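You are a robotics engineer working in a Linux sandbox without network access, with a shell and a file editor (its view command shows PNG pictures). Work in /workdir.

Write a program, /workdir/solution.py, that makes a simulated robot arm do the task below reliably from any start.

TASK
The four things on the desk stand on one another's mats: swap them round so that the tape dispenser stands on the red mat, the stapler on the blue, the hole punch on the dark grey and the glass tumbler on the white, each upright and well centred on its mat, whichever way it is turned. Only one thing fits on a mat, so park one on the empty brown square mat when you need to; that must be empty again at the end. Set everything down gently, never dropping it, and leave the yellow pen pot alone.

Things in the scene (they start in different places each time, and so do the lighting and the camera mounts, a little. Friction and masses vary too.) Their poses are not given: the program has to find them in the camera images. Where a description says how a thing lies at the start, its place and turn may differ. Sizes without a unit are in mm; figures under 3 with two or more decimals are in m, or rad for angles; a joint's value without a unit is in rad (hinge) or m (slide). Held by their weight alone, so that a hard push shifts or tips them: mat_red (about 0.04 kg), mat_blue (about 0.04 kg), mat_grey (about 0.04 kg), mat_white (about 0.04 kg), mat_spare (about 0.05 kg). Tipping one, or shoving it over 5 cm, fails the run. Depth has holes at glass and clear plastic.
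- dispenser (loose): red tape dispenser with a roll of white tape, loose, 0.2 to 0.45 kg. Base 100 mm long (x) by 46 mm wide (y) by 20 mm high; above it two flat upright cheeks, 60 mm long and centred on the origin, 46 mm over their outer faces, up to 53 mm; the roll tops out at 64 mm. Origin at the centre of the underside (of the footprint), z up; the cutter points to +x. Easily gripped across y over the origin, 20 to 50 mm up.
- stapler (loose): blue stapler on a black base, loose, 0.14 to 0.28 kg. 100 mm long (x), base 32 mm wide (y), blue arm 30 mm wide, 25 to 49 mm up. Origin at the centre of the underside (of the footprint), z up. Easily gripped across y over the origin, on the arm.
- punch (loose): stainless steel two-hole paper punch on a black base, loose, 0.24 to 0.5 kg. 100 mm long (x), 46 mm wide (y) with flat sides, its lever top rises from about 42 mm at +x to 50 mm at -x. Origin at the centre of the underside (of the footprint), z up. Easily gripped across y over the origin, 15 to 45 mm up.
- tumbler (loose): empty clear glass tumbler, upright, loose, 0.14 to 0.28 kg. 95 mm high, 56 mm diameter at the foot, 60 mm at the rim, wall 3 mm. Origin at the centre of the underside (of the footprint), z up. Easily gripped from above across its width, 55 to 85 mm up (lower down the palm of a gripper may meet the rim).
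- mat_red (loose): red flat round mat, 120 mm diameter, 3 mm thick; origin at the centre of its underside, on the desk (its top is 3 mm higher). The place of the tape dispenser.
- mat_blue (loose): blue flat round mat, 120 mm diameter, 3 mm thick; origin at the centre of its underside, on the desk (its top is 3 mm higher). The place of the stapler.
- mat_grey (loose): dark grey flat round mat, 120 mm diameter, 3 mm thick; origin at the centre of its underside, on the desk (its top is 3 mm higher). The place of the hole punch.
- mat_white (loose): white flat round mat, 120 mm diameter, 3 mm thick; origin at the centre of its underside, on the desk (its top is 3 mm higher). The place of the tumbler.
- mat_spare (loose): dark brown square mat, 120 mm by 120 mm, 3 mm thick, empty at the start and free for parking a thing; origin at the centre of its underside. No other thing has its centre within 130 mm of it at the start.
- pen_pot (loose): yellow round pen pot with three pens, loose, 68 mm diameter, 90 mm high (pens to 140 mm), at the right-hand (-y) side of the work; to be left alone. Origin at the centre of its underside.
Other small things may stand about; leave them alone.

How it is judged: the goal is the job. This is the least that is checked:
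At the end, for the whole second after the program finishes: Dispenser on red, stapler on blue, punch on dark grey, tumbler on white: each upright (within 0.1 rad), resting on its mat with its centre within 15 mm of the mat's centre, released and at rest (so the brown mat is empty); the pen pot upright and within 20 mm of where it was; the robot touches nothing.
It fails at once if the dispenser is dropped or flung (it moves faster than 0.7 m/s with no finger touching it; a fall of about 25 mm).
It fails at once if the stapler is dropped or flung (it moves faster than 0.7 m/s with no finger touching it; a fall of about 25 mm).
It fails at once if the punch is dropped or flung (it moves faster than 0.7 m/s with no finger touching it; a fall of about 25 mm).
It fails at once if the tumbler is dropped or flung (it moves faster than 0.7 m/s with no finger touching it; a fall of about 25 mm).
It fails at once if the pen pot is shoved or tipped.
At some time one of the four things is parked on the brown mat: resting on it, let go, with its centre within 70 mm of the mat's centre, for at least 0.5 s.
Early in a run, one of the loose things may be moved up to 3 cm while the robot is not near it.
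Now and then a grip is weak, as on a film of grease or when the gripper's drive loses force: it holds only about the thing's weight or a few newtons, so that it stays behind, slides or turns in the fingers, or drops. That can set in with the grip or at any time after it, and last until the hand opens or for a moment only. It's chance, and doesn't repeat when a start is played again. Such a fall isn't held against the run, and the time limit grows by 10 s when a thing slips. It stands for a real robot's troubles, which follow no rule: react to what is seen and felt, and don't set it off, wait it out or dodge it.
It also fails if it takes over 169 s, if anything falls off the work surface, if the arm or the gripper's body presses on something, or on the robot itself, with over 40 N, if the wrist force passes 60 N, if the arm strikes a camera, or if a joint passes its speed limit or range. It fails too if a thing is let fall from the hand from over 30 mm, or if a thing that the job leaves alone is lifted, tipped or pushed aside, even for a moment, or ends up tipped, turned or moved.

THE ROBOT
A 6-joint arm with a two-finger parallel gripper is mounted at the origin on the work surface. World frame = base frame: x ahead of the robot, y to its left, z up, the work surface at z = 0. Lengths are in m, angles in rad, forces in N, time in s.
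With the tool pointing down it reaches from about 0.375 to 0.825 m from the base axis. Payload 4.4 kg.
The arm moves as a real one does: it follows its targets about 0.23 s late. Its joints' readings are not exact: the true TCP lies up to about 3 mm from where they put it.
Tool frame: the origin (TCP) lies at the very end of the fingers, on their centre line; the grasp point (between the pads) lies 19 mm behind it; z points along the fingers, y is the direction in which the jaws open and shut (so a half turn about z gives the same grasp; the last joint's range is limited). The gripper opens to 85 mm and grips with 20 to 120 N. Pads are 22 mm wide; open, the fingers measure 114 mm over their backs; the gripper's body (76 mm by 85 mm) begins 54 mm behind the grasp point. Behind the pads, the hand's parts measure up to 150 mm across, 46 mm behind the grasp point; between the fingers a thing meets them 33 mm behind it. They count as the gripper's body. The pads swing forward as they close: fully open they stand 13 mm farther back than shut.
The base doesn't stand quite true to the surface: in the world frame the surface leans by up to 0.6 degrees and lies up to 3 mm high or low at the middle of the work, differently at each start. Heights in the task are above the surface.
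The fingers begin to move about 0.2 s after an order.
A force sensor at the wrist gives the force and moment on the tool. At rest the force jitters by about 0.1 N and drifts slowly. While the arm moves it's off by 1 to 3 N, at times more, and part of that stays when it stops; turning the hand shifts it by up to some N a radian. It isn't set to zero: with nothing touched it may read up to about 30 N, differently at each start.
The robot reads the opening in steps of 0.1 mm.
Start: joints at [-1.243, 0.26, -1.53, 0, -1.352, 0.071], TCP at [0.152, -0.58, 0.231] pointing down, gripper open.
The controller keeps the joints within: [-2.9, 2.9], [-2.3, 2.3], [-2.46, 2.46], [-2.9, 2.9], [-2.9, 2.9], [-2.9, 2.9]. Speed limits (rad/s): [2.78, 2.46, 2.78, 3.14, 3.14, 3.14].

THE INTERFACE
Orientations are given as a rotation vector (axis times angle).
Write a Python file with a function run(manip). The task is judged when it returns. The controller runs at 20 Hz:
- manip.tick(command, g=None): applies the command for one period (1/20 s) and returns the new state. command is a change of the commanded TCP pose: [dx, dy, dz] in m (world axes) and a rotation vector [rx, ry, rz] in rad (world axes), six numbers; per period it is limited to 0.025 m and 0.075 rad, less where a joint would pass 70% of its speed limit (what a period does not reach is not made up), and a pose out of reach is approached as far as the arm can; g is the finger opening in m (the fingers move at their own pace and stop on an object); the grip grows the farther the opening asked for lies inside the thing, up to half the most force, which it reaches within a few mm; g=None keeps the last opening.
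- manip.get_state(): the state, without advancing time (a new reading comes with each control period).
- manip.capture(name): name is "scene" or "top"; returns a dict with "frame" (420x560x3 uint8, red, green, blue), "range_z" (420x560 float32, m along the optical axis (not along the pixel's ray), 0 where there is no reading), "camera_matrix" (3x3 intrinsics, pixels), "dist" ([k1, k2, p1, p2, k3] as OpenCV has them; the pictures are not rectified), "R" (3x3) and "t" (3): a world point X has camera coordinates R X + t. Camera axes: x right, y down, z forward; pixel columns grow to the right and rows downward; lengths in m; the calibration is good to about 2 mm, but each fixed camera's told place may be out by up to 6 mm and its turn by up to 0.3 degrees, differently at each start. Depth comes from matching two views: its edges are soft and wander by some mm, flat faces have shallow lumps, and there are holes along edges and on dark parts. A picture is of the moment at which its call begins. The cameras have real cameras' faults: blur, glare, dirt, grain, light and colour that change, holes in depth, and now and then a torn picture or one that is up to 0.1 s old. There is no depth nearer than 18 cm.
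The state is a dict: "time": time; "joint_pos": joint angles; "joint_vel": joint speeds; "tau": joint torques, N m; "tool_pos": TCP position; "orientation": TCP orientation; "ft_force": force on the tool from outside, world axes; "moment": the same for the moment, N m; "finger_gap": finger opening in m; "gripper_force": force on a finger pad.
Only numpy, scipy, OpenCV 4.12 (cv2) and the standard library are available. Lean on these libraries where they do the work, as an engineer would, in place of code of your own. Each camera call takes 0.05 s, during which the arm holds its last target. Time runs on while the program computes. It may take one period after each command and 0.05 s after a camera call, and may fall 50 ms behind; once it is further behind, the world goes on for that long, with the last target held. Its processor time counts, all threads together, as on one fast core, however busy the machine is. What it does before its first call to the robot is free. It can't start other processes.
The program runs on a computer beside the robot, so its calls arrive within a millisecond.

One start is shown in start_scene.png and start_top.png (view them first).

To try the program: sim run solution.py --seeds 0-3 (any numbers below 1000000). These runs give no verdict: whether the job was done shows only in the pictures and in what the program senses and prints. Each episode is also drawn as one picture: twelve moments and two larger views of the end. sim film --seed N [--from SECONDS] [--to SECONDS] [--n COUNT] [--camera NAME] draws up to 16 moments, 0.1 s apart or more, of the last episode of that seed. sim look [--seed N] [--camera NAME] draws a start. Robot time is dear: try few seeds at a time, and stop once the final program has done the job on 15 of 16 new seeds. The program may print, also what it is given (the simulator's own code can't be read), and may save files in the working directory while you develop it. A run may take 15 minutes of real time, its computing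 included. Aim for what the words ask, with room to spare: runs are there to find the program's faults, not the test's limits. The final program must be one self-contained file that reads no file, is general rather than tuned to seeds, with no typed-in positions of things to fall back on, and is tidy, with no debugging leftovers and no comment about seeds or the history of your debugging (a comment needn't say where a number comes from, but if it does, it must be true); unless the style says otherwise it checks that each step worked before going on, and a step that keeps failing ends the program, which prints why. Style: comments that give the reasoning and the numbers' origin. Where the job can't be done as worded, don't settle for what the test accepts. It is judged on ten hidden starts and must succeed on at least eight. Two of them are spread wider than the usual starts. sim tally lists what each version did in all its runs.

View /workdir/start_scene.png

View /workdir/start_top.png

```bash
cd /workdir; ls -la; sim --help; nproc; python3 -c "import cv2,scipy,numpy;print(cv2.__version__,scipy.__version__,numpy.__version__)"; python3 -c "import matplotlib"
```

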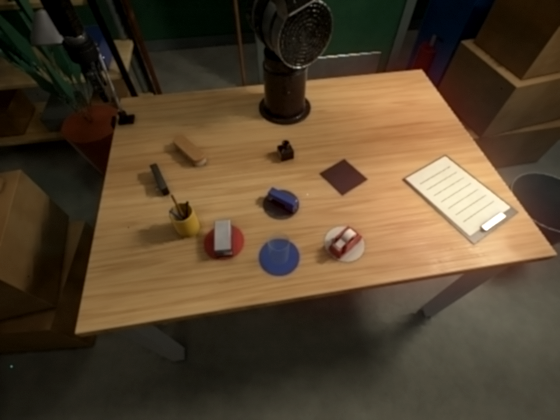

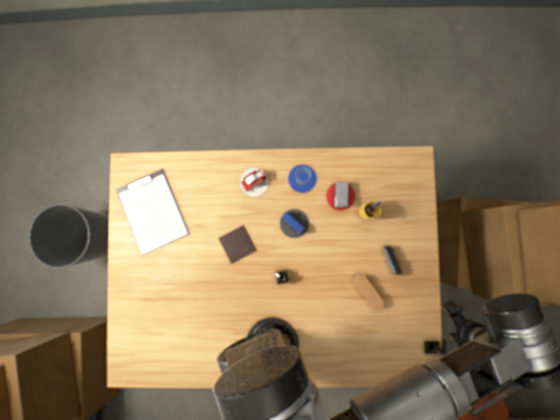

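```text
total 508
drwxr-xr-x  3 agent agent   4096 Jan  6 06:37 .
drwxr-xr-x 23 root  root    4096 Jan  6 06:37 ..
drwxr-xr-x  2 agent agent   4096 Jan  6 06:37 pics
-rw-r--r--  1 agent agent 250036 Jan  1  1970 start_scene.png
-rw-r--r--  1 agent agent 250776 Jan  1  1970 start_top.png
usage: sim [-h] {run,look,film,tally} ...

positional arguments:
  {run,look,film,tally}

options:
  -h, --help            show this help message and exit
4
4.12.0 1.16.1 2.3.5
Traceback (most recent call last):
  File "<string>", line 1, in <module>
    import matplotlib
ModuleNotFoundError: No module named 'matplotlib'
```

```bash
cd /workdir; for c in run look film tally; do sim $c --help; done; ls pics
cat > cap.py <<'E'
import numpy as np, pickle, time, os
def run(m):
    s=m.get_state(); print(s)
    d={'state':s}
    for n in ('scene','top'):
        d[n]=[m.capture(n) for i in range(6)]
        c=d[n][0]; print({k:v for k,v in c.items() if k not in('frame','range_z')})
    os.makedirs('data',exist_ok=True)
    pickle.dump(d,open('data/c_%d.pkl'%(time.time()*1000),'wb'))
E
sim run cap.py --seeds 0-3; ls data
```

```text
usage: sim run [-h] [--seeds SEEDS] [--film] program

positional arguments:
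  program

options:
  -h, --help     show this help message and exit
  --seeds SEEDS
  --film
usage: sim look [-h] [--seed SEED] [--camera CAMERA]

options:
  -h, --help       show this help message and exit
  --seed SEED
  --camera CAMERA
usage: sim film [-h] [--seed SEED] [--from START] [--to STOP] [--n N]
                [--camera CAMERA]

options:
  -h, --help       show this help message and exit
  --seed SEED
  --from START
  --to STOP
  --n N
  --camera CAMERA
usage: sim tally [-h] [program]

positional arguments:
  program

options:
  -h, --help  show this help message and exit
seed 0: ran (1.9 s)
  peaks (forces smoothed over 0.04 s; joint_speed as a share of its limit): {'wrist_N': 0.02, 'joint_speed': 0.0}
  printed:
    {'time': 0.0, 'joint_pos': array([-1.24280901e+00,  2.60498531e-01, -1.53042830e+00,  8.20841662e-05,
           -1.35170249e+00,  7.12716536e-02]), 'joint_vel': array([ 4.48953299e-04, -3.04867140e-04, -7.79405989e-04, -3.29298127e-04,
           -4.51253179e-04,  8.87432507e-05]), 'tau': array([-1.55932095e-01, -7.22065913e+01,  3.60802869e+01, -1.35311779e+00,
            3.30346650e-02,  1.20395209e-02]), 'tool_pos': array([ 0.15229577, -0.58002425,  0.23073581]), 'orientation': array([-2.48709560e+00,  1.91831645e+00,  1.28703342e-03]), 'ft_force': array([  5.21473671,  10.04651287, -16.82942602]), 'moment': array([ 0.34952522, -0.01667442,  0.09907353]), 'gripper_force': 0.0, 'finger_gap': 0.08539799999999999}
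    {'camera_matrix': array([[305.98166667,   0.        , 280.67833333],
           [  0.        , 305.795     , 213.79333333],
           [  0.        ,   0.        ,   1.        ]]), 'dist': array([0., 0., 0., 0., 0.]), 'R': array([[ 0.18640704,  0.98242103,  0.01006683],
           [ 0.82593994, -0.15115062, -0.54311758],
           [-0.53204852,  0.10955554, -0.83959631]]), 't': array([-0.00426091, -0.4169252 ,  1.27079772])}
    {'camera_matrix': array([[293.25,   0.  , 289.5 ],
           [  0.  , 293.25, 216.25],
           [  0.  ,   0.  ,   1.  ]]), 'dist': array([-0.0305,  0.    ,  0.    ,  0.    ,  0.    ]), 'R': array([[-0.00735292, -0.99996711, -0.00342265],
           [-0.99721978,  0.00758644, -0.07412939],
           [ 0.07415291,  0.00286807, -0.99724276]]), 't': array([-0.10372856,  0.52617177,  1.14184886])}
seed 1: ran (1.9 s)
  peaks (forces smoothed over 0.04 s; joint_speed as a share of its limit): {'wrist_N': 0.03, 'joint_speed': 0.0}
  printed:
    {'time': 0.0, 'joint_pos': array([-1.24280216e+00,  2.60512355e-01, -1.53044611e+00,  6.69101038e-05,
           -1.35169807e+00,  7.13066866e-02]), 'joint_vel': array([-0.00020743,  0.0002885 , -0.0003833 , -0.0001065 ,  0.00018428,
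            0.00084415]), 'tau': array([ 4.56078227e-01, -7.25083990e+01,  3.60586422e+01, -1.31635255e+00,
            5.58776597e-02,  2.80009350e-02]), 'tool_pos': array([ 0.15229196, -0.58001712,  0.23071955]), 'orientation': array([-2.48706958e+00,  1.91834573e+00,  1.33553705e-03]), 'ft_force': array([ 1.5026644 , -9.56067272, -4.33923746]), 'moment': array([ 0.03155499, -0.00490523,  0.03201838]), 'gripper_force': 0.0, 'finger_gap': 0.08539799999999999}
    {'camera_matrix': array([[305.98166667,   0.        , 280.67833333],
           [  0.        , 305.795     , 213.79333333],
           [  0.        ,   0.        ,   1.        ]]), 'dist': array([0., 0., 0., 0., 0.]), 'R': array([[ 0.23968116,  0.97084258,  0.00419899],
           [ 0.79806504, -0.19455933, -0.57029717],
           [-0.55285182,  0.14004055, -0.82142772]]), 't': array([-0.04223601, -0.4102559 ,  1.25348046])}
    {'camera_matrix': array([[293.25,   0.  , 289.5 ],
           [  0.  , 293.25, 216.25],
           [  0.  ,   0.  ,   1.  ]]), 'dist': array([-0.0305,  0.    ,  0.    ,  0.    ,  0.    ]), 'R': array([[-2.01505191e-02, -9.99795543e-01, -1.68201538e-03],
           [-9.96913082e-01,  2.02200558e-02, -7.58647204e-02],
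           [ 7.58832198e-02,  1.48109639e-04, -9.97116701e-01]]), 't': array([-0.08248437,  0.52279083,  1.16022051])}
seed 2: ran (1.9 s)
  peaks (forces smoothed over 0.04 s; joint_speed as a share of its limit): {'wrist_N': 0.03, 'joint_speed': 0.0}
  printed:
    {'time': 0.0, 'joint_pos': array([-1.24277667e+00,  2.60510729e-01, -1.53043822e+00,  8.11920398e-05,
           -1.35171322e+00,  7.13172064e-02]), 'joint_vel': array([-1.93724817e-04, -3.38417924e-04, -2.95835174e-05,  1.04251983e-05,
            1.21166865e-03, -3.88550847e-04]), 'tau': array([-3.07540588e-01, -7.22156695e+01,  3.60863987e+01, -1.36161955e+00,
            3.79623488e-02, -2.16912470e-02]), 'tool_pos': array([ 0.15231099, -0.58000992,  0.2307236 ]), 'orientation': array([-2.48706931e+00,  1.91832199e+00,  1.33081241e-03]), 'ft_force': array([ -0.3896797 ,  -3.65715646, -14.43804472]), 'moment': array([ 0.06494755, -0.22026569,  0.05504132]), 'gripper_force': 0.0, 'finger_gap': 0.08539799999999999}
    {'camera_matrix': array([[305.98166667,   0.        , 280.67833333],
           [  0.        , 305.795     , 213.79333333],
           [  0.        ,   0.        ,   1.        ]]), 'dist': array([0., 0., 0., 0., 0.]), 'R': array([[ 0.17198392,  0.985093  , -0.0036486 ],
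           [ 0.82479105, -0.14602061, -0.54625791],
           [-0.53864762,  0.09093824, -0.83760909]]), 't': array([ 0.0143783 , -0.43501823,  1.26735152])}
    {'camera_matrix': array([[293.25,   0.  , 289.5 ],
           [  0.  , 293.25, 216.25],
           [  0.  ,   0.  ,   1.  ]]), 'dist': array([-0.0305,  0.    ,  0.    ,  0.    ,  0.    ]), 'R': array([[ 0.01455309, -0.99971461,  0.01894466],
           [-0.99657464, -0.01604473, -0.08112673],
           [ 0.08140754, -0.01769912, -0.99652373]]), 't': array([-0.11423005,  0.52542793,  1.15969484])}
seed 3: ran (1.9 s)
  peaks (forces smoothed over 0.04 s; joint_speed as a share of its limit): {'wrist_N': 0.05, 'joint_speed': 0.0}
  printed:
    {'time': 0.0, 'joint_pos': array([-1.24278708e+00,  2.60511850e-01, -1.53045037e+00,  8.07640317e-05,
           -1.35167971e+00,  7.12996123e-02]), 'joint_vel': array([-4.30342406e-04,  4.38266282e-04, -5.44973507e-05,  8.55785779e-04,
            8.79171101e-05, -4.56700237e-04]), 'tau': array([-5.64598030e-01, -7.27997898e+01,  3.60055655e+01, -1.34638722e+00,
            2.78629449e-02, -4.32007796e-03]), 'tool_pos': array([ 0.15230684, -0.58001753,  0.23071685]), 'orientation': array([-2.48708542e+00,  1.91832000e+00,  1.30468658e-03]), 'ft_force': array([ 4.73685318, -0.02086572,  0.43880873]), 'moment': array([-0.0093247 , -0.05960317,  0.0436139 ]), 'gripper_force': 0.0, 'finger_gap': 0.08539799999999999}
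    {'camera_matrix': array([[305.98166667,   0.        , 280.67833333],
           [  0.        , 305.795     , 213.79333333],
           [  0.        ,   0.        ,   1.        ]]), 'dist': array([0., 0., 0., 0., 0.]), 'R': array([[ 1.91317652e-01,  9.81528173e-01,  4.57850721e-05],
           [ 8.26305334e-01, -1.61036729e-01, -5.39709798e-01],
           [-5.29732999e-01,  1.03293844e-01, -8.41851134e-01]]), 't': array([ 0.0038779 , -0.43840021,  1.26468045])}
    {'camera_matrix': array([[293.25,   0.  , 289.5 ],
           [  0.  , 293.25, 216.25],
           [  0.  ,   0.  ,   1.  ]]), 'dist': array([-0.0305,  0.    ,  0.    ,  0.    ,  0.    ]), 'R': array([[ 0.02350955, -0.99965661, -0.0115743 ],
           [-0.99796434, -0.02278007, -0.0595671 ],
           [ 0.05928299,  0.01295113, -0.9981572 ]]), 't': array([-0.09346032,  0.50242825,  1.17220788])}
4 run
c_1799217473708.pkl
c_1799217473858.pkl
c_1799217474018.pkl
c_1799217474183.pkl
```

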